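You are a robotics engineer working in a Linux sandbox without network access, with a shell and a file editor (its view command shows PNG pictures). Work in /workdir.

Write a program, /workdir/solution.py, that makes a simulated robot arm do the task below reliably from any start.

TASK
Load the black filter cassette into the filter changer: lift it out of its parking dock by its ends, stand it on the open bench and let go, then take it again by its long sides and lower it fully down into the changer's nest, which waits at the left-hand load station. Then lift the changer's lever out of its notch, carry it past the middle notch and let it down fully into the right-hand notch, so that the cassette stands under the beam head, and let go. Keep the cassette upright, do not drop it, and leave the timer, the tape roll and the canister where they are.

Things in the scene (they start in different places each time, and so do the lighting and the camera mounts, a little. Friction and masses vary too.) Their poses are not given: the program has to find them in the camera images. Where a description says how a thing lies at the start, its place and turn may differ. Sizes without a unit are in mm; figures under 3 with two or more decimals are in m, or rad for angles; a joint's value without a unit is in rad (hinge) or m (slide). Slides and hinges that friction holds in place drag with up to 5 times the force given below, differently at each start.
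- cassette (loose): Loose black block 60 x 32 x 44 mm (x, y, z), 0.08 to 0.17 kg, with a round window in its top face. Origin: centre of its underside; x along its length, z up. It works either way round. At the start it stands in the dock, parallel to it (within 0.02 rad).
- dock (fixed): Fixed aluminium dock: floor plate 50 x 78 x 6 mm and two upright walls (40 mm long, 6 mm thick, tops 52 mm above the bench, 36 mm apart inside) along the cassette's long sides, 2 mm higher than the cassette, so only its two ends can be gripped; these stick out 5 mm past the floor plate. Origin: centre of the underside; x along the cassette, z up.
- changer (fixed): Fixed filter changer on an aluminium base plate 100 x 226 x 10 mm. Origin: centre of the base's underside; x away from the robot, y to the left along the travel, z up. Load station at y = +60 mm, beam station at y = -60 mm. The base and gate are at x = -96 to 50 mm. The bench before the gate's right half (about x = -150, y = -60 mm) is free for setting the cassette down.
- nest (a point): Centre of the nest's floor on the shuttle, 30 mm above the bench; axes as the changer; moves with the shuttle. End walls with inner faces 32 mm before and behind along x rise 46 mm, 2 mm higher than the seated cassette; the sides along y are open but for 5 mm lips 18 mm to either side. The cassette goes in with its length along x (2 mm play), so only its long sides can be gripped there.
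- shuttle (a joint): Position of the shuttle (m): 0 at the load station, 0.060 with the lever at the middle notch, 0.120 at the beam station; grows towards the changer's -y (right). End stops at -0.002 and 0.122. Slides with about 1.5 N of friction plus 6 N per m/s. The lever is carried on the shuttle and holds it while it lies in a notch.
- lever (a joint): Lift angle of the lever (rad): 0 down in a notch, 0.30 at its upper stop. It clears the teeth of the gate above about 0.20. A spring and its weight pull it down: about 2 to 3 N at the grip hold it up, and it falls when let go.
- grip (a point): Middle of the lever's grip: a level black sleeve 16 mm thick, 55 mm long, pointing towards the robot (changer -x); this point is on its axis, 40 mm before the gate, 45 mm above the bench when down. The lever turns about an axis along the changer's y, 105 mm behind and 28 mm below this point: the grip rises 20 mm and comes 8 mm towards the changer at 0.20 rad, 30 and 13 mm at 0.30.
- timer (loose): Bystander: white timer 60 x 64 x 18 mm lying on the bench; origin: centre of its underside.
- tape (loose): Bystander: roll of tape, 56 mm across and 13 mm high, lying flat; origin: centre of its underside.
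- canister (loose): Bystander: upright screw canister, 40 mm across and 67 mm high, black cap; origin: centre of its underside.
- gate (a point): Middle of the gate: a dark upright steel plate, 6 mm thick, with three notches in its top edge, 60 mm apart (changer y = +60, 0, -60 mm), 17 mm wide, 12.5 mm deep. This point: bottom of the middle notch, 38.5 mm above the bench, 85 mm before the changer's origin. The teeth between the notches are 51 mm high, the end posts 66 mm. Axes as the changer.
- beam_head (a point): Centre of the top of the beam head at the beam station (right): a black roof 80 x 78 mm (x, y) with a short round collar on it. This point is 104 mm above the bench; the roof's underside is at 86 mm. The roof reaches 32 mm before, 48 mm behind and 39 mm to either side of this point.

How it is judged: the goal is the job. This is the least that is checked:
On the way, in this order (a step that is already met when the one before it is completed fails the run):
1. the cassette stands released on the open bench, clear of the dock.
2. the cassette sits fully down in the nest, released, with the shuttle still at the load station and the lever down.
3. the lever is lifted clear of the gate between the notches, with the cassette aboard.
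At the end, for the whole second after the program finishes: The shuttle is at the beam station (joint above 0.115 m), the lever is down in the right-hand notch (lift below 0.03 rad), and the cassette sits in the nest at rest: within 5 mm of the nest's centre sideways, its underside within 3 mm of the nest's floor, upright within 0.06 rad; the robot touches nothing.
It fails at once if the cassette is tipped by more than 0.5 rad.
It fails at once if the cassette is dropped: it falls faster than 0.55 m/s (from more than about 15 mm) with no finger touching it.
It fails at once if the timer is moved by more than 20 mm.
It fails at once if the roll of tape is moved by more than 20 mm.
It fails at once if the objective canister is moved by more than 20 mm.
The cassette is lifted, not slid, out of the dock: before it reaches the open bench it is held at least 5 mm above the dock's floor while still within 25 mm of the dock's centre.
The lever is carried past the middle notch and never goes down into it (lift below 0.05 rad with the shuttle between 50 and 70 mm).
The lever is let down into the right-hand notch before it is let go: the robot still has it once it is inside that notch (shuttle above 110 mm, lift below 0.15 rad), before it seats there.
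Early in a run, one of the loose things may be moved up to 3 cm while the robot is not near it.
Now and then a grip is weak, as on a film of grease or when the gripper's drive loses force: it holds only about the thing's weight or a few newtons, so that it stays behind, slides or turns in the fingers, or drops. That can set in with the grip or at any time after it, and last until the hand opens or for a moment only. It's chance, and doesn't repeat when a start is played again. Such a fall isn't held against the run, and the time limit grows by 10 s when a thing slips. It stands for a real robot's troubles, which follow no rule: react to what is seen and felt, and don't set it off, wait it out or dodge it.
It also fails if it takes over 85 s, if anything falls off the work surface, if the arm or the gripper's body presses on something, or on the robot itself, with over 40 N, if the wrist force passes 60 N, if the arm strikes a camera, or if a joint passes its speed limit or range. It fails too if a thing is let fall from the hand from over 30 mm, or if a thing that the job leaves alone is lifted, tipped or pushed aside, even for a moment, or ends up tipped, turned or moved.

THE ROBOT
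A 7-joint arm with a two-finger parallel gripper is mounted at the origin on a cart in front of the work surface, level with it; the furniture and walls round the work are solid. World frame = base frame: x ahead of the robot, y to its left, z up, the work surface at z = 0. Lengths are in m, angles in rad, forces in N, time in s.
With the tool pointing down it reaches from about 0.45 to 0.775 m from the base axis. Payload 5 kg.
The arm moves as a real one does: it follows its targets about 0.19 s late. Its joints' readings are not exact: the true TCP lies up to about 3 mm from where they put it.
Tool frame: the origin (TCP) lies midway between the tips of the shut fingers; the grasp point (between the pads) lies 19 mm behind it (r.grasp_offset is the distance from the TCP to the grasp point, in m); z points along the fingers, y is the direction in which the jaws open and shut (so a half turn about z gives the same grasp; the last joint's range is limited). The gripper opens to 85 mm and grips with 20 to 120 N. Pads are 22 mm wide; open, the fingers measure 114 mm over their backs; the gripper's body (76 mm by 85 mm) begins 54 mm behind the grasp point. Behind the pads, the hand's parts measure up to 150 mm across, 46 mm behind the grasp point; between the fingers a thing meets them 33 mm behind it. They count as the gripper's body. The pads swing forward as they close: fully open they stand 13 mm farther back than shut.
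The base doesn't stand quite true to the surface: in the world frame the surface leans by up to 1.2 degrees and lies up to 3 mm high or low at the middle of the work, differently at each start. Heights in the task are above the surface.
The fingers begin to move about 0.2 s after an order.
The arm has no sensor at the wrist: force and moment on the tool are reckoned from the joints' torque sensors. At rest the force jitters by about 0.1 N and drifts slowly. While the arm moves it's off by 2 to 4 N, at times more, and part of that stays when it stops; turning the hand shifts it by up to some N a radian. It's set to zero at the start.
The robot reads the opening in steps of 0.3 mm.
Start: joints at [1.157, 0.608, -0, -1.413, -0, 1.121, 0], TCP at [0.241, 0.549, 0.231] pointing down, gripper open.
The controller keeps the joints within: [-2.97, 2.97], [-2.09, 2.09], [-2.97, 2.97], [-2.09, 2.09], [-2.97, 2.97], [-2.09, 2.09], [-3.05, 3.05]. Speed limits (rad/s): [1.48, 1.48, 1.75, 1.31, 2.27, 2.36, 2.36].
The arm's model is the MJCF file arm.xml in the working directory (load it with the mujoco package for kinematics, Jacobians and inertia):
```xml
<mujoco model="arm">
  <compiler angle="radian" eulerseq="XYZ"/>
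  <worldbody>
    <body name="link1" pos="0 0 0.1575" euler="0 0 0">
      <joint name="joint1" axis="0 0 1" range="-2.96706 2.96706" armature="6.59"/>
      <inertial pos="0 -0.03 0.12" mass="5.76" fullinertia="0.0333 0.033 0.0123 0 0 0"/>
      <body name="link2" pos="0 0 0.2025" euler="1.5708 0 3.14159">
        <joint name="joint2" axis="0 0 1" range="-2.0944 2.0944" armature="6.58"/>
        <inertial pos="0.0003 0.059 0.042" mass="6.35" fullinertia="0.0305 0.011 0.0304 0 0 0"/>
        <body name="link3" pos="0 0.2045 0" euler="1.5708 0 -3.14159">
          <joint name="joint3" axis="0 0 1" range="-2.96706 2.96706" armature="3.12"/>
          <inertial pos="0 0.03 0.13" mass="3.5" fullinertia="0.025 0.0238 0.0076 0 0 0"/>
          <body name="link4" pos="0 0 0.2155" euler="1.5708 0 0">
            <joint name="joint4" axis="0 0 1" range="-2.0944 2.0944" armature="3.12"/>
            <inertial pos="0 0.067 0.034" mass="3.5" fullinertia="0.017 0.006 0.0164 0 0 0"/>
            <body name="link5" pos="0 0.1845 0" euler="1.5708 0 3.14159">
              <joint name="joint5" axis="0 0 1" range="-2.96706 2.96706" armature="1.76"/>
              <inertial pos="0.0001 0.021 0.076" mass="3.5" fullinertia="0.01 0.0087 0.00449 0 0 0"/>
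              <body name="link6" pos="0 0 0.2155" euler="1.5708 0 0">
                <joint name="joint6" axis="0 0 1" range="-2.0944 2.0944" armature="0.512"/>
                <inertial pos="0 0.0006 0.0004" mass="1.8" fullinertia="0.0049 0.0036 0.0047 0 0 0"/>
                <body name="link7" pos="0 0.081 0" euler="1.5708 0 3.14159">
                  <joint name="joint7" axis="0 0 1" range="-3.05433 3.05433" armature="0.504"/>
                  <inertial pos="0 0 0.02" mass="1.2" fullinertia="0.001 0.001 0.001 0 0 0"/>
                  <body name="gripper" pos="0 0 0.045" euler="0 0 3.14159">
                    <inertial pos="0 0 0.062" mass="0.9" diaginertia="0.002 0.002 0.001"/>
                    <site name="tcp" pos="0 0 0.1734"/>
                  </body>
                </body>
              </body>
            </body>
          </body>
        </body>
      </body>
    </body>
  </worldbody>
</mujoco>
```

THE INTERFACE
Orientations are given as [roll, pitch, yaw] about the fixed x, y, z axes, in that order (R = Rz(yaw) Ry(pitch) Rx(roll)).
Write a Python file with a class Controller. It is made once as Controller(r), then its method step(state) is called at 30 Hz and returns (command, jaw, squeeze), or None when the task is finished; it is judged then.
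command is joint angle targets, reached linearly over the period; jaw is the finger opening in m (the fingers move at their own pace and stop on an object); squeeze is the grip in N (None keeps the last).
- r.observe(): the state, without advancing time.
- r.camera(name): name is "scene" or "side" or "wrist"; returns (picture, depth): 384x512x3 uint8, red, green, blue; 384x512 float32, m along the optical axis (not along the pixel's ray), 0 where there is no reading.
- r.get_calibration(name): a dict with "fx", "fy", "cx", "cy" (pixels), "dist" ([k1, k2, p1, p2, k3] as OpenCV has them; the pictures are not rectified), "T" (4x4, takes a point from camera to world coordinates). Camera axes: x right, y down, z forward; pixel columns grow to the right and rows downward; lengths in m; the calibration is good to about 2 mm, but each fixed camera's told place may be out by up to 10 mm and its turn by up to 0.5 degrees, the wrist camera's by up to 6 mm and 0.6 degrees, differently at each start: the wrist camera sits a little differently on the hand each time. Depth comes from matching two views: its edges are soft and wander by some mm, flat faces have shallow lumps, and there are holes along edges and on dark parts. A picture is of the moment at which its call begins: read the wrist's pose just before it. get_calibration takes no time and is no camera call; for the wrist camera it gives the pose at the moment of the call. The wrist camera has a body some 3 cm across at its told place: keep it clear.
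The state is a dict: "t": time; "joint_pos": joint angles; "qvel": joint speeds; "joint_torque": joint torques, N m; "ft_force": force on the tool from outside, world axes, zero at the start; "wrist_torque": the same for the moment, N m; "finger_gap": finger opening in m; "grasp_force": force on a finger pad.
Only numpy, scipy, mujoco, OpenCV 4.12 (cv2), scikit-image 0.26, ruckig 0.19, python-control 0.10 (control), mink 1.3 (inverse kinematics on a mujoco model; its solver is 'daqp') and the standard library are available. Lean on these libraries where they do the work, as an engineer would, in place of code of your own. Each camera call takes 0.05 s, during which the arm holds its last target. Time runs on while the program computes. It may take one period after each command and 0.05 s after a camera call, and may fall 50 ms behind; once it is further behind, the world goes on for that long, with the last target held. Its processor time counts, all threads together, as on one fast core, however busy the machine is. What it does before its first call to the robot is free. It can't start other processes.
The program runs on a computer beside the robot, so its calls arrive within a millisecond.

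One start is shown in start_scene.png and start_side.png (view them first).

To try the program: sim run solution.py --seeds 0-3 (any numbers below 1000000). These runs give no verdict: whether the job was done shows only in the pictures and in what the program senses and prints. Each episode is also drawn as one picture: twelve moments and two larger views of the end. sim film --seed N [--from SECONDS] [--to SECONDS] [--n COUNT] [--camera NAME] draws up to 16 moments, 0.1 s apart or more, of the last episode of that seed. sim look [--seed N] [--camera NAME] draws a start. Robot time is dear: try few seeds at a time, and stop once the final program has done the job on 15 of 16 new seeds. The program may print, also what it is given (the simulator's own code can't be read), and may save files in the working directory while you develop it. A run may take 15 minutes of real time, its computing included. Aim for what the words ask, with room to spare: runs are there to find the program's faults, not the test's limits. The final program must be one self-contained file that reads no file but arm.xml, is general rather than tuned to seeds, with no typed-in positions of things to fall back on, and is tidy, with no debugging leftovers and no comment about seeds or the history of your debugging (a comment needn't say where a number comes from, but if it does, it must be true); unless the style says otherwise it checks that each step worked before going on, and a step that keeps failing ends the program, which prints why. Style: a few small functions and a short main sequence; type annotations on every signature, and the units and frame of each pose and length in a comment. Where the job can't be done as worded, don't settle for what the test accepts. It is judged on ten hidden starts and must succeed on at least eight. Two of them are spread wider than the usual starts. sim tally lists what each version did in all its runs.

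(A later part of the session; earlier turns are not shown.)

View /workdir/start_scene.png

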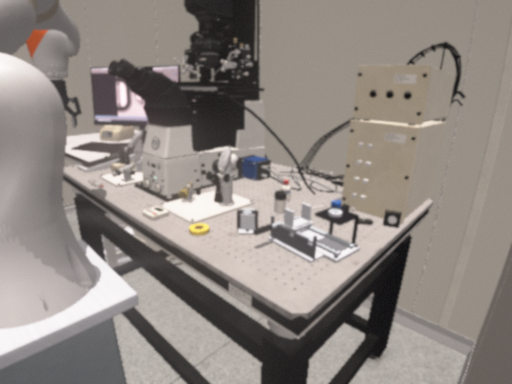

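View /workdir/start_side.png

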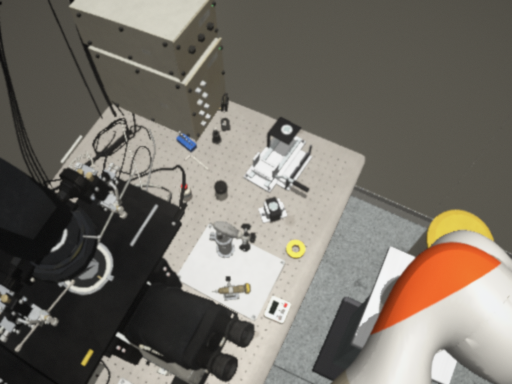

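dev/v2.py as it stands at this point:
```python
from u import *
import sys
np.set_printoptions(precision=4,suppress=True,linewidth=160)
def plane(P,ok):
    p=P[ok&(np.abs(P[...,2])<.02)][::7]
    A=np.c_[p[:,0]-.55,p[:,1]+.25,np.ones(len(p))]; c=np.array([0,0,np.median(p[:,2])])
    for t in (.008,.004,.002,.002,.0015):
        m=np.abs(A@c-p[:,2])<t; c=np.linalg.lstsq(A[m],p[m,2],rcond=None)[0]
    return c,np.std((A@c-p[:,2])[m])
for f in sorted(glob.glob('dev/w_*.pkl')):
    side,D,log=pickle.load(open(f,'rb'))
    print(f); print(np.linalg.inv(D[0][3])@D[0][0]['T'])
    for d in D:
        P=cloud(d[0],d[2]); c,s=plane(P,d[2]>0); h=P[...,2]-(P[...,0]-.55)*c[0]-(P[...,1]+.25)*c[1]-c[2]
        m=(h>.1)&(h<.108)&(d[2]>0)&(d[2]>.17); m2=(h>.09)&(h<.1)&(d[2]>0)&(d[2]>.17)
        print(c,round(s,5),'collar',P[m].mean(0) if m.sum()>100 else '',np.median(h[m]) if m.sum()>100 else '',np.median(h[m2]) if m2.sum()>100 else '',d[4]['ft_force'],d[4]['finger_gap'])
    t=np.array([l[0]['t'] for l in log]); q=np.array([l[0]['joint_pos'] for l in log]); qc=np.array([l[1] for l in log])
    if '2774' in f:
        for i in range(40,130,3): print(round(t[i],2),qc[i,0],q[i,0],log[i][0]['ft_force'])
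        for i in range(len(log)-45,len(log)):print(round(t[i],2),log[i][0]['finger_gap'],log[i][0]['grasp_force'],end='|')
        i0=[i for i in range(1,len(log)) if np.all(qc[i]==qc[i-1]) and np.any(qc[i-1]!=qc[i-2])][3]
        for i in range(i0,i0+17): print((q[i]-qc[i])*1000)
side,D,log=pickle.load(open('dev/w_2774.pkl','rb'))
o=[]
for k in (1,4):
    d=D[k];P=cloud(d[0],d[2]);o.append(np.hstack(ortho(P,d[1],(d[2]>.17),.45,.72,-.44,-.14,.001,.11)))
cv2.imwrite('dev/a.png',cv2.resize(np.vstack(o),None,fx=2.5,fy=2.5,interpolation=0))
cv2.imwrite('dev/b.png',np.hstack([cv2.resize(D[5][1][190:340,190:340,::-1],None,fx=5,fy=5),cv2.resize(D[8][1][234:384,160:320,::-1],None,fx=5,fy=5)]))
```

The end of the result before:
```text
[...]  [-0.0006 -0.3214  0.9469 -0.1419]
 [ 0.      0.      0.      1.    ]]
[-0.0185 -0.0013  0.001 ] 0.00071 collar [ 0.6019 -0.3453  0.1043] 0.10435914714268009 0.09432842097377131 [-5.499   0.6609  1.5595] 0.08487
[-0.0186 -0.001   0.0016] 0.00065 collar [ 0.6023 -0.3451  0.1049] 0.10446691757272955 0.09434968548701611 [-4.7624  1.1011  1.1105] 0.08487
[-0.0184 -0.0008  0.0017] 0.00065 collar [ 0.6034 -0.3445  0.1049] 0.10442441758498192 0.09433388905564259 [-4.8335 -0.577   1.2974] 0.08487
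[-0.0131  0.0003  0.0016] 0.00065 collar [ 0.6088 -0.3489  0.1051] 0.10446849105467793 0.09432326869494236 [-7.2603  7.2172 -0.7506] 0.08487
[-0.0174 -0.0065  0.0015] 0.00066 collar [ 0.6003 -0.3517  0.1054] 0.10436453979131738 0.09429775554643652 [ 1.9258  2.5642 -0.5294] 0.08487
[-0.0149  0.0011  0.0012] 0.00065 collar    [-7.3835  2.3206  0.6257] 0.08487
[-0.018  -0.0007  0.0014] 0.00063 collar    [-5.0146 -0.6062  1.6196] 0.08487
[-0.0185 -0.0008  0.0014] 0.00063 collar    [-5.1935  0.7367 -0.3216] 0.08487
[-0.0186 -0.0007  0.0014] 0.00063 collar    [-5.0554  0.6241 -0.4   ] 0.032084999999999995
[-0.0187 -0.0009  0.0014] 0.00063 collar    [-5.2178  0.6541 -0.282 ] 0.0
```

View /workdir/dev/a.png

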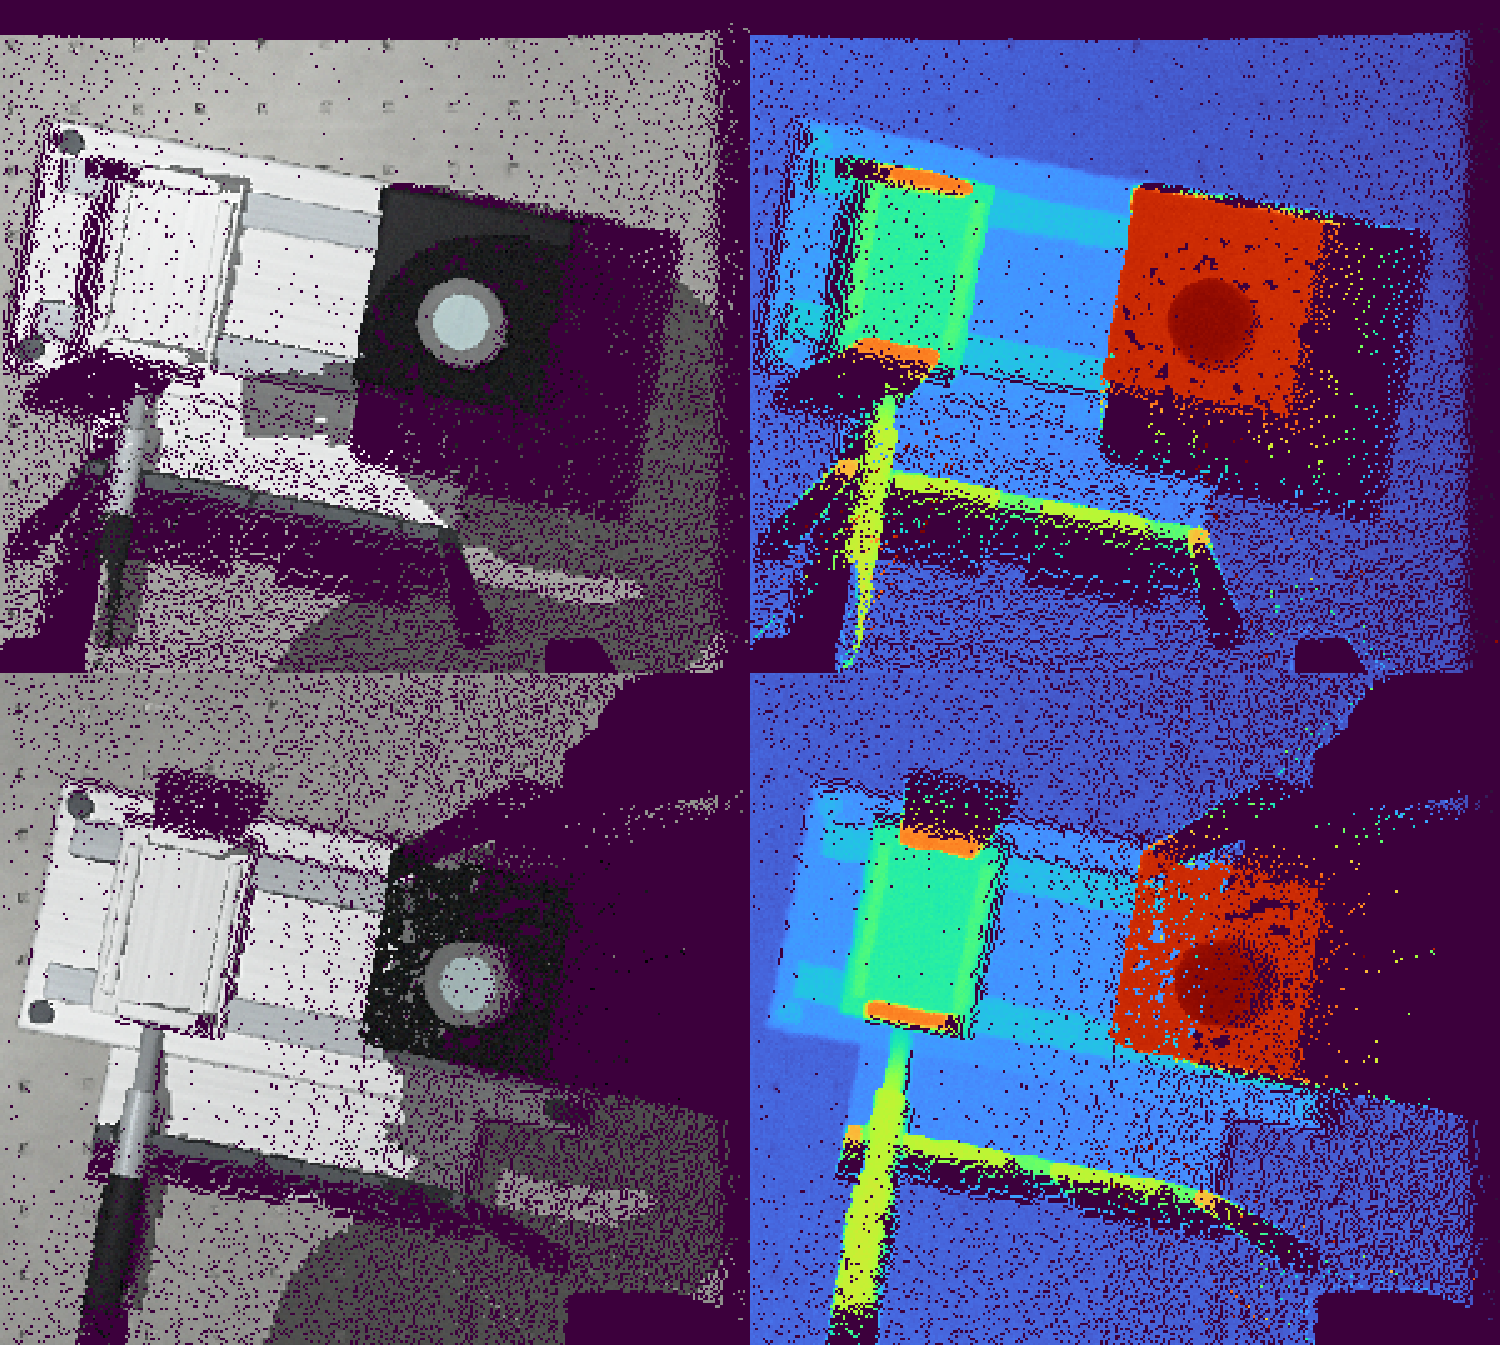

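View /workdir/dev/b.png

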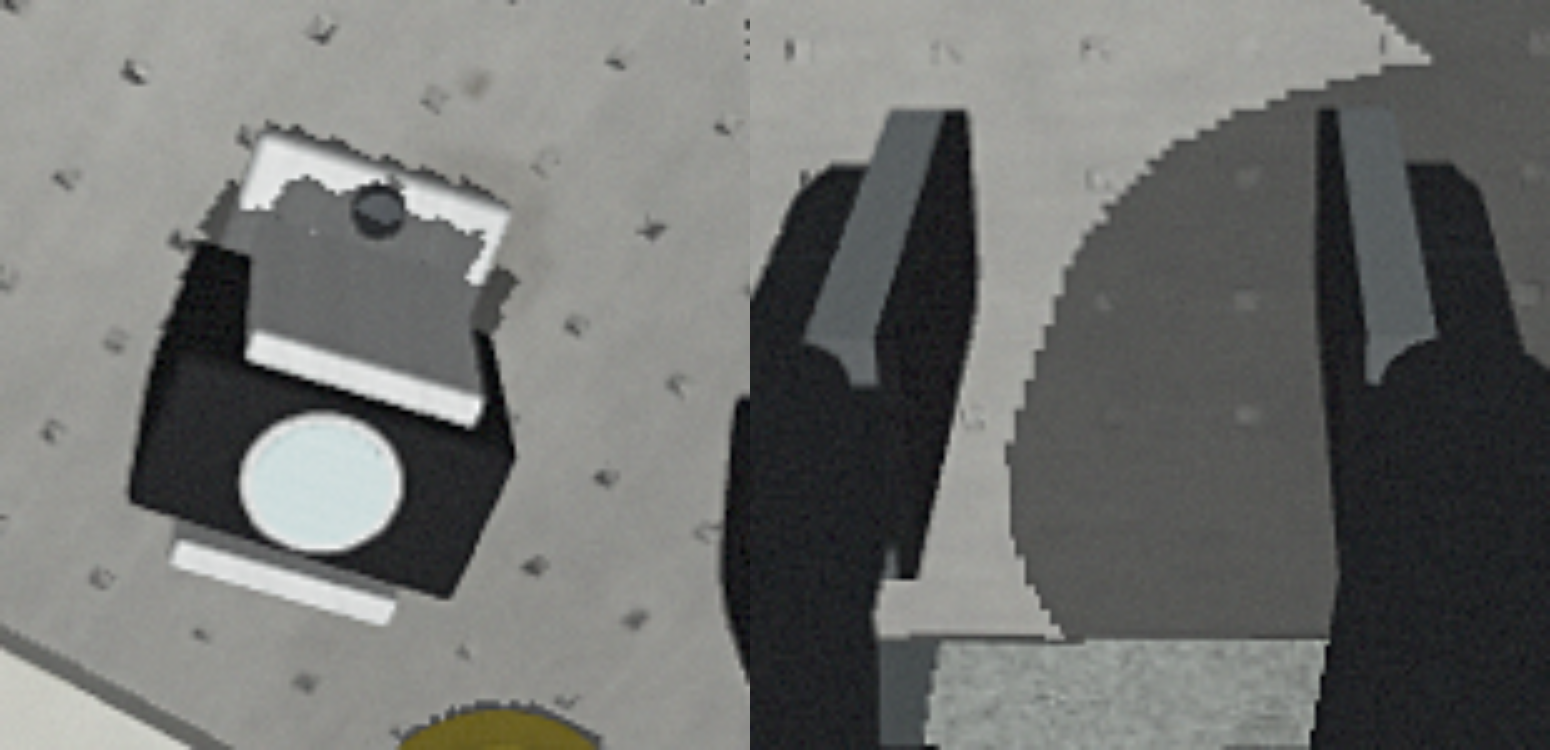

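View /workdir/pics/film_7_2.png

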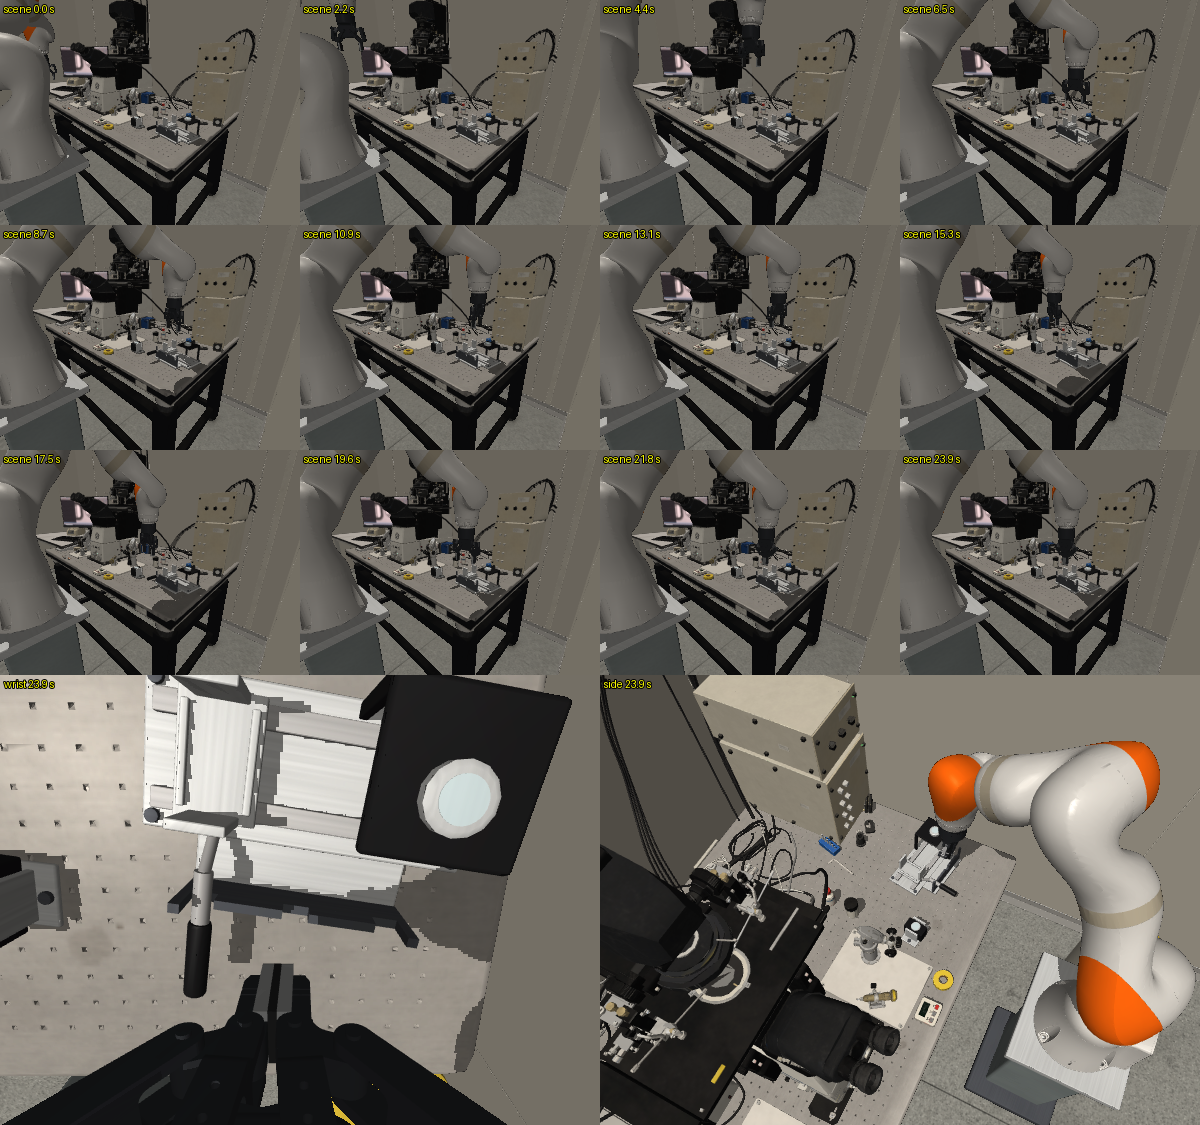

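```bash
cd /workdir; cat > dev/head.py <<'E'
"""Load the filter cassette into the changer and shift it under the beam head.

Lengths are in m, angles in rad, forces in N, times in s.  Frames:
  world    the arm's base.
  changer  origin under the centre of the changer's base, x away from the robot,
           y to the left, z up from the bench.  All the work is done in this frame.
  hand     origin at the TCP, z along the fingers, y along the jaws' travel.
A "pose" is [x, y, z, yaw, pitch] of the TCP in the changer frame; at yaw = pitch = 0
the hand points down, with the jaws along y and the camera on its +x side.
A "transform" is a 4 x 4 matrix.
"""
from __future__ import annotations

from dataclasses import dataclass
from typing import Any, Callable, Generator, Sequence

import cv2
import mink
import mujoco
import numpy as np
import ruckig
from scipy import ndimage
from scipy.optimize import least_squares
from scipy.spatial.transform import Rotation

Array = np.ndarray
Steps = Generator[None, None, Any]  # yields once per control period

# The cassette (m).
LENGTH, WIDTH, HEIGHT = 0.060, 0.032, 0.044
WINDOW_RADIUS = 0.014

# The changer (m, changer frame, shuttle at the load station).
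NEST = np.array([0.0, 0.060, 0.030])
PIVOT = np.array([-0.020, 0.060, 0.017])
GRIP = np.array([-0.125, 0.060, 0.045])
ROOF = np.array([0.008, -0.060, 0.094])  # centre of the roof's upper face
ROOF_HALF = np.array([0.040, 0.039])
ROOF_UNDERSIDE = 0.086
SLEEVE_RADIUS = 0.008
TRAVEL = 0.120


class Failure(Exception):
    """A step cannot be done; the message says why."""


# ---------------------------------------------------------------- geometry

def transform(shift: Sequence[float], turn: Sequence[float] = (0.0, 0.0, 0.0)) -> Array:
    """Transform from a shift (m) and a rotation vector (rad)."""
    matrix = np.eye(4)
    matrix[:3, :3] = Rotation.from_rotvec(turn).as_matrix()
    matrix[:3, 3] = shift
    return matrix


def apply(matrix: Array, points: Array) -> Array:
    """Points (..., 3; m) taken through a transform."""
    return points @ matrix[:3, :3].T + matrix[:3, 3]


def fit_plane(points: Array, bands: Sequence[float]) -> Array:
    """[a, b, c] of the near-level plane z = a x + b y + c through most of the points (m)."""
    rows = np.c_[points[:, :2], np.ones(len(points))]
    plane = np.array([0.0, 0.0, np.median(points[:, 2])])
    for band in bands:
        near = np.abs(rows @ plane - points[:, 2]) < band
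        plane = np.linalg.lstsq(rows[near], points[near, 2], rcond=None)[0]
    return plane


# ---------------------------------------------------------------- vision

@dataclass
class View:
    """One picture, placed in some frame."""
    grey: Array        # brightness, 1 for the well-lit bench
    cloud: Array       # each pixel's point (m, camera frame)
    intrinsics: Array
    distortion: Array
    camera: Array      # transform from the camera to the view's frame

    def points(self) -> Array:
        """All the points (n x 3; m, view's frame)."""
        return apply(self.camera, self.cloud.reshape(-1, 3))

    def seen_from(self, frame: Array) -> View:
        """This view, placed in another frame given in its own."""
        return View(self.grey, self.cloud, self.intrinsics, self.distortion,
                    np.linalg.inv(frame) @ self.camera)

    def brightness(self, points: Array) -> Array:
        """Brightness where the points (..., 3; m, view's frame) appear; NaN off the picture."""
        local = apply(np.linalg.inv(self.camera), points.reshape(-1, 3))
        pixels = cv2.projectPoints(local, np.zeros(3), np.zeros(3), self.intrinsics, self.distortion)[0]
        values = ndimage.map_coordinates(self.grey, pixels[:, 0, ::-1].T, order=1, cval=np.nan)
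        return values.reshape(points.shape[:-1])


def make_view(picture: Array, depth: Array, calibration: dict[str, Any], camera: Array) -> View:
    """View from a camera's output, with holes in the depth filled from the nearest reading."""
    intrinsics = np.array([[calibration["fx"], 0, calibration["cx"]],
                           [0, calibration["fy"], calibration["cy"]], [0, 0, 1]])
    distortion = np.asarray(calibration["dist"], float)
    pixels = np.indices(depth.shape, np.float32)[::-1].reshape(2, -1).T.copy()
    rays = cv2.undistortPoints(pixels[:, None], intrinsics, distortion).reshape(*depth.shape, 2)
    depth = depth[tuple(ndimage.distance_transform_edt(depth <= 0, return_distances=False, return_indices=True))]
    grey = cv2.cvtColor(picture, cv2.COLOR_RGB2GRAY).astype(np.float32)
    cloud = np.dstack([rays * depth[..., None], depth])
    return View(grey / np.percentile(grey[::4, ::4], 80), cloud, intrinsics, distortion, camera)


def bench_frame(view: View) -> Array:
    """The view's frame, shifted and tilted so that the bench is z = 0 (transform)."""
    points = view.points()[::5]
    points = points[np.abs(points[:, 2]) < 0.03]
    points = points[points[:, 2] < np.percentile(points[:, 2], 25) + 0.012]
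    a, b, c = fit_plane(points, (0.010, 0.006, 0.004, 0.003, 0.002, 0.002))
    return transform((0, 0, c), (b, -a, 0))


def top_down(view: View, centre: Array, reach: float, cell: float, ceiling: float) -> tuple[Array, Array]:
    """Height (m) and brightness of the highest point below the ceiling in each cell of a
    square grid [x, y] about the centre (m, view's frame); NaN where nothing is seen."""
    half = round(reach / cell)
    points = view.points()
    cells = np.rint((points[:, :2] - centre[:2]) / cell).astype(int) + half
    keep = np.flatnonzero(((cells >= 0) & (cells <= 2 * half)).all(1) & (points[:, 2] < ceiling))
    keep = keep[np.argsort(points[keep, 2])]
    height, grey = np.full((2, 2 * half + 1, 2 * half + 1), np.nan, np.float32)
    height[tuple(cells[keep].T)] = points[keep, 2]
    grey[tuple(cells[keep].T)] = view.grey.ravel()[keep]
    return height, grey


def best_match(layers: Array, pattern: Callable[[Array, Array], Array], radius: float,
               cell: float, yaws: Array) -> tuple[float, Array, float]:
    """Where a pattern fits a stack of top-down maps best.

    Returns the score (1 if perfect), the offset [x, y] from the maps' centre (m) and the yaw."""
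    half = round(radius / cell)
    x, y = np.mgrid[-half:half + 1, -half:half + 1] * cell
    found = []
    for yaw in yaws:
        weights = pattern(x * np.cos(yaw) + y * np.sin(yaw), y * np.cos(yaw) - x * np.sin(yaw))
        scores = cv2.matchTemplate(layers.astype(np.float32), weights.astype(np.float32), cv2.TM_CCORR)
        peak = np.unravel_index(scores.argmax(), scores.shape)
        offset = (np.array(peak) + half - layers.shape[0] // 2) * cell
        found.append((float(scores[peak] / weights.clip(0).sum()), offset, float(yaw)))
    return max(found, key=lambda match: match[0])


def fit_outline(view: View, points: Array, normals: Array, reach: float) -> tuple[Array, float]:
    """Shift and turn that lay outline points (m, view's frame) onto dark-to-bright edges.

    The level normals point to the bright side and are searched over +-reach (m).
    Returns [x, y, yaw] about the view's origin, and the share of the points that fit."""
    steps = np.linspace(-reach, reach, 41)
    profiles = view.brightness(points[:, None] + steps[:, None] * normals[:, None])
    profiles = np.minimum(profiles, np.min(profiles, axis=1, keepdims=True) + 0.5)
    rises = np.nan_to_num(ndimage.gaussian_filter1d(profiles, 1.5, axis=1, order=1, mode="nearest"))
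    seen = rises.max(1) > 0.012
    if seen.sum() < 8:
        return np.zeros(3), 0.0
    peaks = (rises[seen] - 0.5 * rises[seen].max(1, keepdims=True)).clip(0)
    offsets = peaks @ steps / peaks.sum(1)
    rows = np.c_[normals[:, :2], np.cross(points, normals)[:, 2]][seen]
    fit = least_squares(lambda move: rows @ move - offsets, np.zeros(3), lambda move: rows.copy(),
                        loss="cauchy", f_scale=0.0004)
    return fit.x, float(np.sum(np.abs(fit.fun) < 0.0008) / len(points))


def changer_pattern(x: Array, y: Array) -> Array:
    """Weights for the layers (bench or base, raised part, roof) at x, y (m, changer frame)."""
    roof = (np.abs(x - ROOF[0]) < ROOF_HALF[0]) & (np.abs(y - ROOF[1]) < ROOF_HALF[1])
    nest = (np.abs(x) < 0.038) & (np.abs(y - NEST[1]) < 0.022)
    gate = (np.abs(x + 0.085) < 0.005) & (np.abs(y) < 0.075)
    lever = (np.abs(x + 0.110) < 0.043) & (np.abs(y - GRIP[1]) < SLEEVE_RADIUS)
    raised = nest | gate | lever
    low = (np.abs(x + 0.050) < 0.115) & (np.abs(y) < 0.115) & ~roof & ~raised
    return np.dstack([0.1 * low, 1.5 * raised - 0.2 * low, 1.0 * roof - 0.5 * low])


def spot_changer(view: View, centre: Array, reach: float) -> Array:
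    """Rough changer frame (transform to the view's frame), within reach (m) of the centre."""
    cell, radius = 0.004, 0.19
    bench = bench_frame(view)
    height, _ = top_down(view.seen_from(bench), centre, reach + radius, cell, 2.0)
    layers = np.dstack([np.abs(height - 0.004) < 0.016, np.abs(height - 0.050) < 0.030,
                        np.abs(height - 0.097) < 0.017])
    score, offset, yaw = best_match(layers, changer_pattern, radius, cell, np.arange(-0.9, 0.91, 0.04))
    print("changer score", score)
    if score < 0.35:
        raise Failure("the changer is not in sight")
    return bench @ transform((*(centre[:2] + offset), 0), (0, 0, yaw))


def changer_outline(eye: Array) -> tuple[Array, Array]:
    """Points (m) and normals on the outline of the roof and the lever's sleeve, as seen
    from the eye with the shuttle at the load station; all in the changer frame."""
    points, normals = [], []
    for normal in np.array([[-1.0, 0, 0], [0, 1.0, 0], [0, -1.0, 0]]):
        middle = ROOF + normal * np.r_[ROOF_HALF, 0]
        if (eye - middle) @ normal > 0:
            middle[2] = ROOF_UNDERSIDE
        points += [middle + s * np.cross(normal, (0, 0, 1)) for s in np.linspace(-0.030, 0.030, 30)]
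        normals += [normal] * 30
    across = np.cross(eye - GRIP, (1, 0, 0))
    for side in (-1, 1):
        edge = GRIP + side * SLEEVE_RADIUS * across / np.linalg.norm(across)
        points += [edge + (s, 0, 0) for s in np.linspace(-0.020, 0.020, 20)]
        normals += [np.array([0.0, side, 0.0])] * 20
    return np.array(points), np.array(normals)


def measure_changer(view: View) -> Array:
    """Exact changer frame (transform) in a wrist view that is placed in a rough one."""
    frame = bench_frame(view)
    for reach in (0.010, 0.005, 0.003, 0.003):
        placed = view.seen_from(frame)
        (x, y, yaw), share = fit_outline(placed, *changer_outline(placed.camera[:3, 3]), reach)
        frame = frame @ transform((x, y, 0), (0, 0, yaw))
    print("outline share", share)
    if share < 0.4:
        raise Failure("the changer's outline does not fit the wrist picture")
    return frame


def solve_mount(hands: list[Array], sightings: list[Array], mount: Array) -> tuple[Array, Array]:
    """Hand-eye calibration from the transforms hand -> world and changer -> camera of several
    views, starting at the told mount.  Returns camera -> hand and changer -> world."""
    first = hands[0] @ mount @ sightings[0]

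    def unpack(x: Array) -> tuple[Array, Array]:
        return mount @ transform(x[:3], x[3:6]), first @ transform(x[6:9], x[9:])

    def misfit(x: Array) -> Array:
        camera, changer = unpack(x)
        terms = [x[:3] / 0.004, x[3:6] / 0.008]
        for hand, sighting in zip(hands, sightings):
            error = np.linalg.inv(changer) @ hand @ camera @ sighting
            terms.append((apply(error, NEST) - NEST) / 0.0003)
            terms.append(Rotation.from_matrix(error[:3, :3]).as_rotvec() / (0.0005, 0.0005, 0.002))
        return np.concatenate(terms)

    fit = least_squares(misfit, np.zeros(12), method="lm")
    print("mount", (fit.x[:6]*1000).round(1), "res", np.abs(fit.fun[6:].reshape(-1,6)).max(0).round(1))
    return unpack(fit.x)


@dataclass
class Cassette:
    """The cassette as seen, in the changer frame."""
    top: Array   # centre of its top face (m)
    yaw: float   # direction of its length (rad), either way round
    tilt: float  # lean of its top face (rad)


def cassette_pattern(x: Array, y: Array) -> Array:
    """Weights for the layers (raised and dark, raised and bright) at x, y (m, from its centre)."""
    face = (np.abs(x) < LENGTH / 2) & (np.abs(y) < WIDTH / 2)
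    window = np.hypot(x, y) < WINDOW_RADIUS
    body, around = face & ~window, ~face & (np.hypot(x, y) < 0.038)
    return np.dstack([1.0 * body - 2.0 * window - 0.3 * around, 1.5 * window - 1.0 * body])


def find_cassette(view: View, centre: Array, reach: float, ceiling: float) -> Cassette | None:
    """The window-up cassette within reach of the centre and below the ceiling (m, changer frame)."""
    cell, radius = 0.0015, 0.039
    height, grey = top_down(view, centre, reach + radius, cell, ceiling)
    raised = height > 0.036
    layers = np.dstack([raised & (grey < 0.35), raised & (grey >= 0.35)])
    score, offset, yaw = best_match(layers, cassette_pattern, radius, cell, np.arange(0, np.pi, 0.1))
    print("cassette score", round(score,2), offset)
    if score < 0.5:
        return None
    xy = centre[:2] + offset
    height, grey = top_down(view, xy, radius + 0.003, cell, ceiling)
    raised = height > np.nanmedian(height[24:33,24:33])-0.008
    layers = np.dstack([raised & (grey < 0.35), raised & (grey >= 0.35)])
    yaw = best_match(layers, cassette_pattern, radius, cell, yaw + np.arange(-0.1, 0.11, 0.01))[2]
    points = view.points() - (*xy, 0)
    window = (np.hypot(points[:, 0], points[:, 1]) < 0.011) & (view.grey.ravel() >= 0.35) & (points[:, 2] < ceiling)
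    a, b, z = fit_plane(points[window], (0.006, 0.003, 0.002))
    face = transform((*xy, z), (b, -a, 0))
    angles = np.linspace(0, 2 * np.pi, 48, endpoint=False)
    outward = np.c_[np.cos(angles), np.sin(angles), 0 * angles]
    for search in (0.004, 0.002):
        (x, y, _), share = fit_outline(view.seen_from(face), WINDOW_RADIUS * outward, -outward, search)
        face = face @ transform((x, y, 0))
    print("rim share", share)
    return Cassette(face[:3, 3], yaw, float(np.arctan(np.hypot(a, b))))
E
cat > dev/t1.py <<'E'
import pickle,glob,time
from head import *
np.set_printoptions(precision=4,suppress=True,linewidth=160)
for f in sorted(glob.glob('dev/w_*.pkl')):
    side,D,log=pickle.load(open(f,'rb'))
    t=time.process_time()
    v=make_view(side[1],side[2],side[0],side[0]['T']);t1=time.process_time()
    F=spot_changer(v,np.array([.55,0.]),.5); print(f,F[:3,3],np.arctan2(F[1,0],F[0,0]),t1-t,time.process_time()-t1)
    mount=np.linalg.inv(D[0][3])@D[0][0]['T']
    H=[];S=[]
    for k,d in enumerate(D[:5]):
        v=make_view(d[1],d[2],d[0],np.linalg.inv(F)@d[3]@mount)
        if k==0:
            G=spot_changer(v,np.zeros(2),.03); F=F@G; v=v.seen_from(G); print(G[:3,3])
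        t=time.process_time();G=measure_changer(v); print(G[:3,3],np.arctan2(G[1,0],G[0,0]),time.process_time()-t)
        H.append(d[3]);S.append(np.linalg.inv(v.camera)@G)
    t=time.process_time();m,W=solve_mount(H,S,mount);print(time.process_time()-t)
    solve_mount([H[i] for i in (0,3,4)],[S[i] for i in (0,3,4)],mount)
    for k in (0,5,6):
        d=D[k];v=make_view(d[1],d[2],d[0],np.linalg.inv(W)@d[3]@m)
        t=time.process_time();c=find_cassette(v,np.array([-.08,.17]),.13,.09);print(c,time.process_time()-t)
        if c and k==5:
            a=np.linspace(0,6.28,40);r=np.arange(.011,.017,.0005)
            print(np.nanmedian(v.brightness(c.top+r[:,None,None]*np.c_[np.cos(a),np.sin(a),0*a]),1))
    vs=[make_view(d[1],d[2],d[0],np.linalg.inv(W)@d[3]@m) for d in D[1:5]]
    P=np.concatenate([v.points() for v in vs])
    import matplotlib
E
sed -i '/import matplotlib/d' dev/t1.py
cat >> dev/t1.py <<'E'
    p=P[(abs(P[:,0])<.02)&(abs(P[:,1]-.06)<.03)&(P[:,2]>.0335)&(P[:,2]<.037)]; print('lips',np.median(p[p[:,1]>.06,1]),np.median(p[p[:,1]<.06,1]))
    p=P[(abs(P[:,0])<.05)&(abs(P[:,1]-.06)<.03)&(P[:,2]>.074)&(P[:,2]<.08)]; print('walls',np.median(p[p[:,0]>0],0),np.median(p[p[:,0]<0],0))
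    print([(round(x*1000),round(np.percentile(P[(abs(P[:,0]-x)<.002)&(abs(P[:,1]-.06)<.002)&(P[:,2]<.1),2],80)*1000,1)) for x in np.arange(-.14,-.03,.005)])
E
python dev/t1.py
```

```text
changer score 0.7039835528426591
dev/w_2774.pkl [ 0.598  -0.26   -0.0123] -0.179949787908515 0.03338909400000012 0.7771691379999999
changer score 0.8022528160200251
[ 0.004  -0.004   0.0144]
outline share 0.7538461538461538
[ 0.0012  0.0014 -0.    ] 0.007160668961826806 0.10806679399999997
outline share 0.6076923076923076
[0.002  0.0012 0.0009] 0.006109560601757559 0.10863641300000015
outline share 0.7615384615384615
[0.0026 0.0005 0.0008] 0.0076278881093526695 0.0958121270000003
outline share 0.6538461538461539
[0.0046 0.0053 0.0012] 0.004009646852288577 0.12489505000000012
outline share 0.7538461538461538
[ 0.0058 -0.0031  0.0008] 0.0032653011405785327 0.09729593700000017
mount [-2.  -2.9 -1.   2.9  7.3  3.7] res [1.8 1.6 1.1 1.  0.3 1.1]
0.04983063000000021
mount [-2.  -3.1 -1.   2.9  6.7  5.2] res [0.7 0.5 0.8 0.5 0.4 1.2]
cassette score 0.83 [-0.0915 -0.003 ]
rim share 1.0
Cassette(top=array([-0.1716,  0.167 ,  0.0509]), yaw=0.45999999999999996, tilt=0.03345348838726723) 0.5137461170000002
cassette score 0.88 [-0.0915 -0.003 ]
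rim share 1.0
Cassette(top=array([-0.1712,  0.1674,  0.0513]), yaw=0.41, tilt=0.008482118113314285) 0.5358944750000001
[1.3623 1.369  1.3863 1.406  1.2523 0.9058 0.5293 0.2638 0.1879 0.219  0.2398 0.2458 0.2509]
cassette score 0.76 [-0.09  -0.003]
rim share 0.8333333333333334
Cassette(top=array([-0.1709,  0.1676,  0.0515]), yaw=0.41999999999999993, tilt=0.009661414399081936) 0.5364034440000003
lips 0.0809594303485037 0.0401763882947621
walls [0.0336 0.0611 0.0761] [-0.036   0.0605  0.076 ]
[(-140, np.float64(53.3)), (-135, np.float64(53.2)), (-130, np.float64(53.1)), (-125, np.float64(53.3)), (-120, np.float64(53.2)), (-115, np.float64(53.3)), (-110, np.float64(53.3)), (-105, np.float64(53.5)), (-100, np.float64(51.7)), (-95, np.float64(51.5)), (-90, np.float64(51.6)), (-85, np.float64(51.4)), (-80, np.float64(51.5)), (-75, np.float64(51.4)), (-70, np.float64(51.2)), (-65, np.float64(46.8)), (-60, np.float64(42.0)), (-55, np.float64(37.2)), (-50, np.float64(31.6)), (-45, np.float64(26.8)), (-40, np.float64(75.6)), (-35, np.float64(75.7)), (-30, np.float64(31.0))]
changer score 0.6540272715464942
dev/w_2964.pkl [ 0.602  -0.264  -0.0108] -0.10004490363615681 0.025099499000000414 0.7418230359999995
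changer score 0.8073642775135312
[-0.02   -0.02    0.0087]
outline share 0.6692307692307692
[0.004 0.    0.   ] -0.008438077982283436 0.08739862200000026
outline share 0.7307692307692307
[ 0.0041  0.0032 -0.0002] 0.00594990300387795 0.0995641789999997
outline share 0.7461538461538462
[0.0038 0.0039 0.    ] 0.009418475491641468 0.1065979300000004
outline share 0.7
[ 0.0062  0.0077 -0.0003] -0.008142069112677825 0.1606493699999998
outline share 0.7615384615384615
[ 0.0087  0.0015 -0.0001] 0.012407830626338493 0.09939730700000027
mount [ -0.7  -3.   -1.    0.6   2.2 -24.1] res [3.6 3.8 0.3 0.4 0.4 5.3]
0.07683807000000087
mount [ -0.9  -2.8  -0.9   0.6   2.1 -23.8] res [2.4 2.8 0.2 0.3 0.5 6.9]
cassette score 0.51 [-0.0375  0.0435]
rim share 1.0
Cassette(top=array([-0.1176,  0.2142,  0.0509]), yaw=-0.060000000000000026, tilt=0.03465990263872379) 0.5474735489999993
cassette score 0.43 [-0.036   0.0465]
None 0.4341950050000012
cassette score 0.85 [-0.0345  0.045 ]
rim share 1.0
Cassette(top=array([-0.1154,  0.2152,  0.051 ]), yaw=-5.551115123125783e-17, tilt=0.006215411026302921) 0.5634385550000012
lips 0.07985605106232617 0.039177410274493576
walls [0.0341 0.0591 0.0758] [-0.035   0.0592  0.0758]
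[(-140, np.float64(53.0)), (-135, np.float64(53.1)), (-130, np.float64(53.3)), (-125, np.float64(52.9)), (-120, np.float64(53.2)), (-115, np.float64(52.8)), (-110, np.float64(52.8)), (-105, np.float64(52.8)), (-100, np.float64(52.1)), (-95, np.float64(51.3)), (-90, np.float64(51.4)), (-85, np.float64(51.2)), (-80, np.float64(51.2)), (-75, np.float64(51.1)), (-70, np.float64(51.1)), (-65, np.float64(48.1)), (-60, np.float64(42.6)), (-55, np.float64(38.5)), (-50, np.float64(33.0)), (-45, np.float64(30.7)), (-40, np.float64(74.7)), (-35, np.float64(76.0)), (-30, np.float64(50.3))]
changer score 0.6750227719153326
dev/w_3159.pkl [ 0.5859 -0.3    -0.0034] 0.22001575519673017 0.02692200999999983 0.7509895780000004
changer score 0.8535004992707208
[0.     0.012  0.0039]
outline share 0.7384615384615385
[ 0.0029 -0.     -0.    ] 0.002654002980082799 0.10560461099999863
outline share 0.7
[ 0.0039 -0.0009  0.0006] -0.003996453316300004 0.12763839699999835
outline share 0.7461538461538462
[ 0.0045 -0.0017  0.0007] -0.007320169092753643 0.11100630299999992
outline share 0.9230769230769231
[ 0.01   -0.0043  0.0008] -0.00035786435008795065 0.12546103800000097
outline share 0.7384615384615385
[-0.0006 -0.0074  0.0007] 0.0040621793078073455 0.11153121000000077
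mount [ 4.4 -1.3 -0.4  3.4  1.1  3.3] res [3.6 2.4 1.  0.9 0.4 3.2]
0.06279956499999884
mount [ 4.4 -1.7 -0.6  3.3  1.6  1.3] res [0.1 0.2 0.8 0.6 0.3 1.3]
cassette score 0.58 [0.1305 0.036 ]
rim share 1.0
Cassette(top=array([0.0536, 0.2053, 0.0508]), yaw=2.39, tilt=0.030068438121708976) 0.5450822090000003
cassette score 0.48 [0.1305 0.036 ]
None 0.4351596889999989
cassette score 0.33 [0.1305 0.0375]
None 0.4352588379999993
lips 0.07916696101142937 0.03850568285535418
walls [0.0351 0.0581 0.076 ] [-0.0342  0.0589  0.076 ]
[(-140, np.float64(53.4)), (-135, np.float64(53.3)), (-130, np.float64(53.1)), (-125, np.float64(53.1)), (-120, np.float64(53.1)), (-115, np.float64(53.2)), (-110, np.float64(53.0)), (-105, np.float64(53.1)), (-100, np.float64(52.2)), (-95, np.float64(51.5)), (-90, np.float64(51.8)), (-85, np.float64(51.5)), (-80, np.float64(51.1)), (-75, np.float64(51.1)), (-70, np.float64(51.3)), (-65, np.float64(48.0)), (-60, np.float64(43.2)), (-55, np.float64(38.8)), (-50, np.float64(35.2)), (-45, np.float64(51.7)), (-40, np.float64(63.8)), (-35, np.float64(76.7)), (-30, np.float64(50.3))]
```

```bash
cd /workdir; cat > dev/t2.py <<'E'
import pickle,glob,time
import head
from head import *
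np.set_printoptions(precision=2,suppress=True,linewidth=160)
ims=[];cs=[]
for f in sorted(glob.glob('dev/w_*.pkl')):
    side,D,log=pickle.load(open(f,'rb'))
    F=spot_changer(make_view(side[1],side[2],side[0],side[0]['T']),np.array([.55,0.]),.5)
    mount=np.linalg.inv(D[0][3])@D[0][0]['T']
    row=[]
    for k,d in enumerate(D[:5]):
        v=make_view(d[1],d[2],d[0],np.linalg.inv(F)@d[3]@mount)
        if k==0:
            G=spot_changer(v,np.zeros(2),.03); F=F@G; v=v.seen_from(G)
        v=v.seen_from(measure_changer(v))
        P,N=changer_outline(v.camera[:3,3]); s=np.linspace(-.004,.004,81)
        pr=v.brightness(P[:,None]+s[:,None]*N[:,None]); mid=(pr[:,:5].mean(1)+pr[:,-5:].mean(1))/2
        o=s[(pr>mid[:,None]).argmax(1)]*1000
        print(v.camera[:3,3]*1000,np.array([np.median(o[a:b]) for a,b in ((0,15),(15,30),(30,45),(45,60),(60,75),(75,90),(90,110),(110,130))]))
        if k in (1,3,4):
            x,y=np.mgrid[.07:-.05:-.00025,0:-.12:-.00025]
            im=cv2.cvtColor((np.nan_to_num(v.brightness(np.dstack([x,y,0*x+.094])))**.6*200).clip(0,255).astype(np.uint8),8)
            cv2.rectangle(im,(84,88),(396,408),(0,0,255),1); row.append(im[:480,:480])
    ims.append(np.hstack(row))
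    cs.append(np.hstack([D[k][1][...,::-1] for k in (0,5,6)]))
cv2.imwrite('dev/a.png',np.vstack(ims[1:]));cv2.imwrite('dev/b.png',np.vstack(cs[1:]))
E
python dev/t2.py | grep -v -e score -e share
```

View /workdir/dev/a.png

View /workdir/dev/b.png

```text
[ -8.66  40.06 419.28] [ 0.1  0.2  0.3  0.3 -2.  -1.8 -0.3  0.1]
[ 40.05  -2.83 299.37] [ 0.    0.2   0.    0.2  -1.5  -1.1   0.05 -0.7 ]
[ 53.52  30.5  268.9 ] [ 0.    0.2  -0.1   0.1  -2.1  -2.   -0.2   0.05]
[-15.87 -93.46 300.11] [ 0.1   0.4  -0.3   0.1  -0.7  -0.5  -0.9  -2.05]
[-34.68  78.39 298.48] [ 0.    0.4  -0.1   0.1  -2.9  -2.7   2.35  0.3 ]
[ 10.96  58.22 423.96] [ 0.1  0.4  0.2  0.4 -2.  -1.8 -0.4  0.3]
[ 58.49  10.86 304.35] [ 0.4   0.3  -1.6  -1.8   0.2  -0.3   0.15 -0.4 ]
[ 73.92  42.46 273.82] [ 0.2   0.   -2.6  -2.6   0.1  -0.2   0.05 -0.1 ]
[ -4.72 -75.19 305.61] [ 0.2   0.5   0.1   0.3  -1.3  -1.   -0.1  -0.35]
[-10.34  97.61 303.39] [ 0.4 -0.1 -2.8 -3.1  0.4  0.2 -0.2  0. ]
[ 22.17  53.47 421.81] [ 0.4   0.1  -1.3  -1.5  -0.2  -0.2   0.2  -0.05]
[ 50.35  -3.66 301.98] [ 0.3  0.2 -0.1 -0.1 -1.1 -0.9  0.  -0.7]
[ 76.66  21.83 272.23] [ 0.1  0.1  0.   0.  -1.7 -1.7  0.  -0.1]
[-41.84 -54.11 300.51] [ 0.3   0.1   2.5  -0.7   0.   -0.2   0.05  0.1 ]
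[ 25.74 103.33 301.43] [ 0.3  0.1 -2.6 -2.8 -0.3 -0.3  0.1 -0.4]
```

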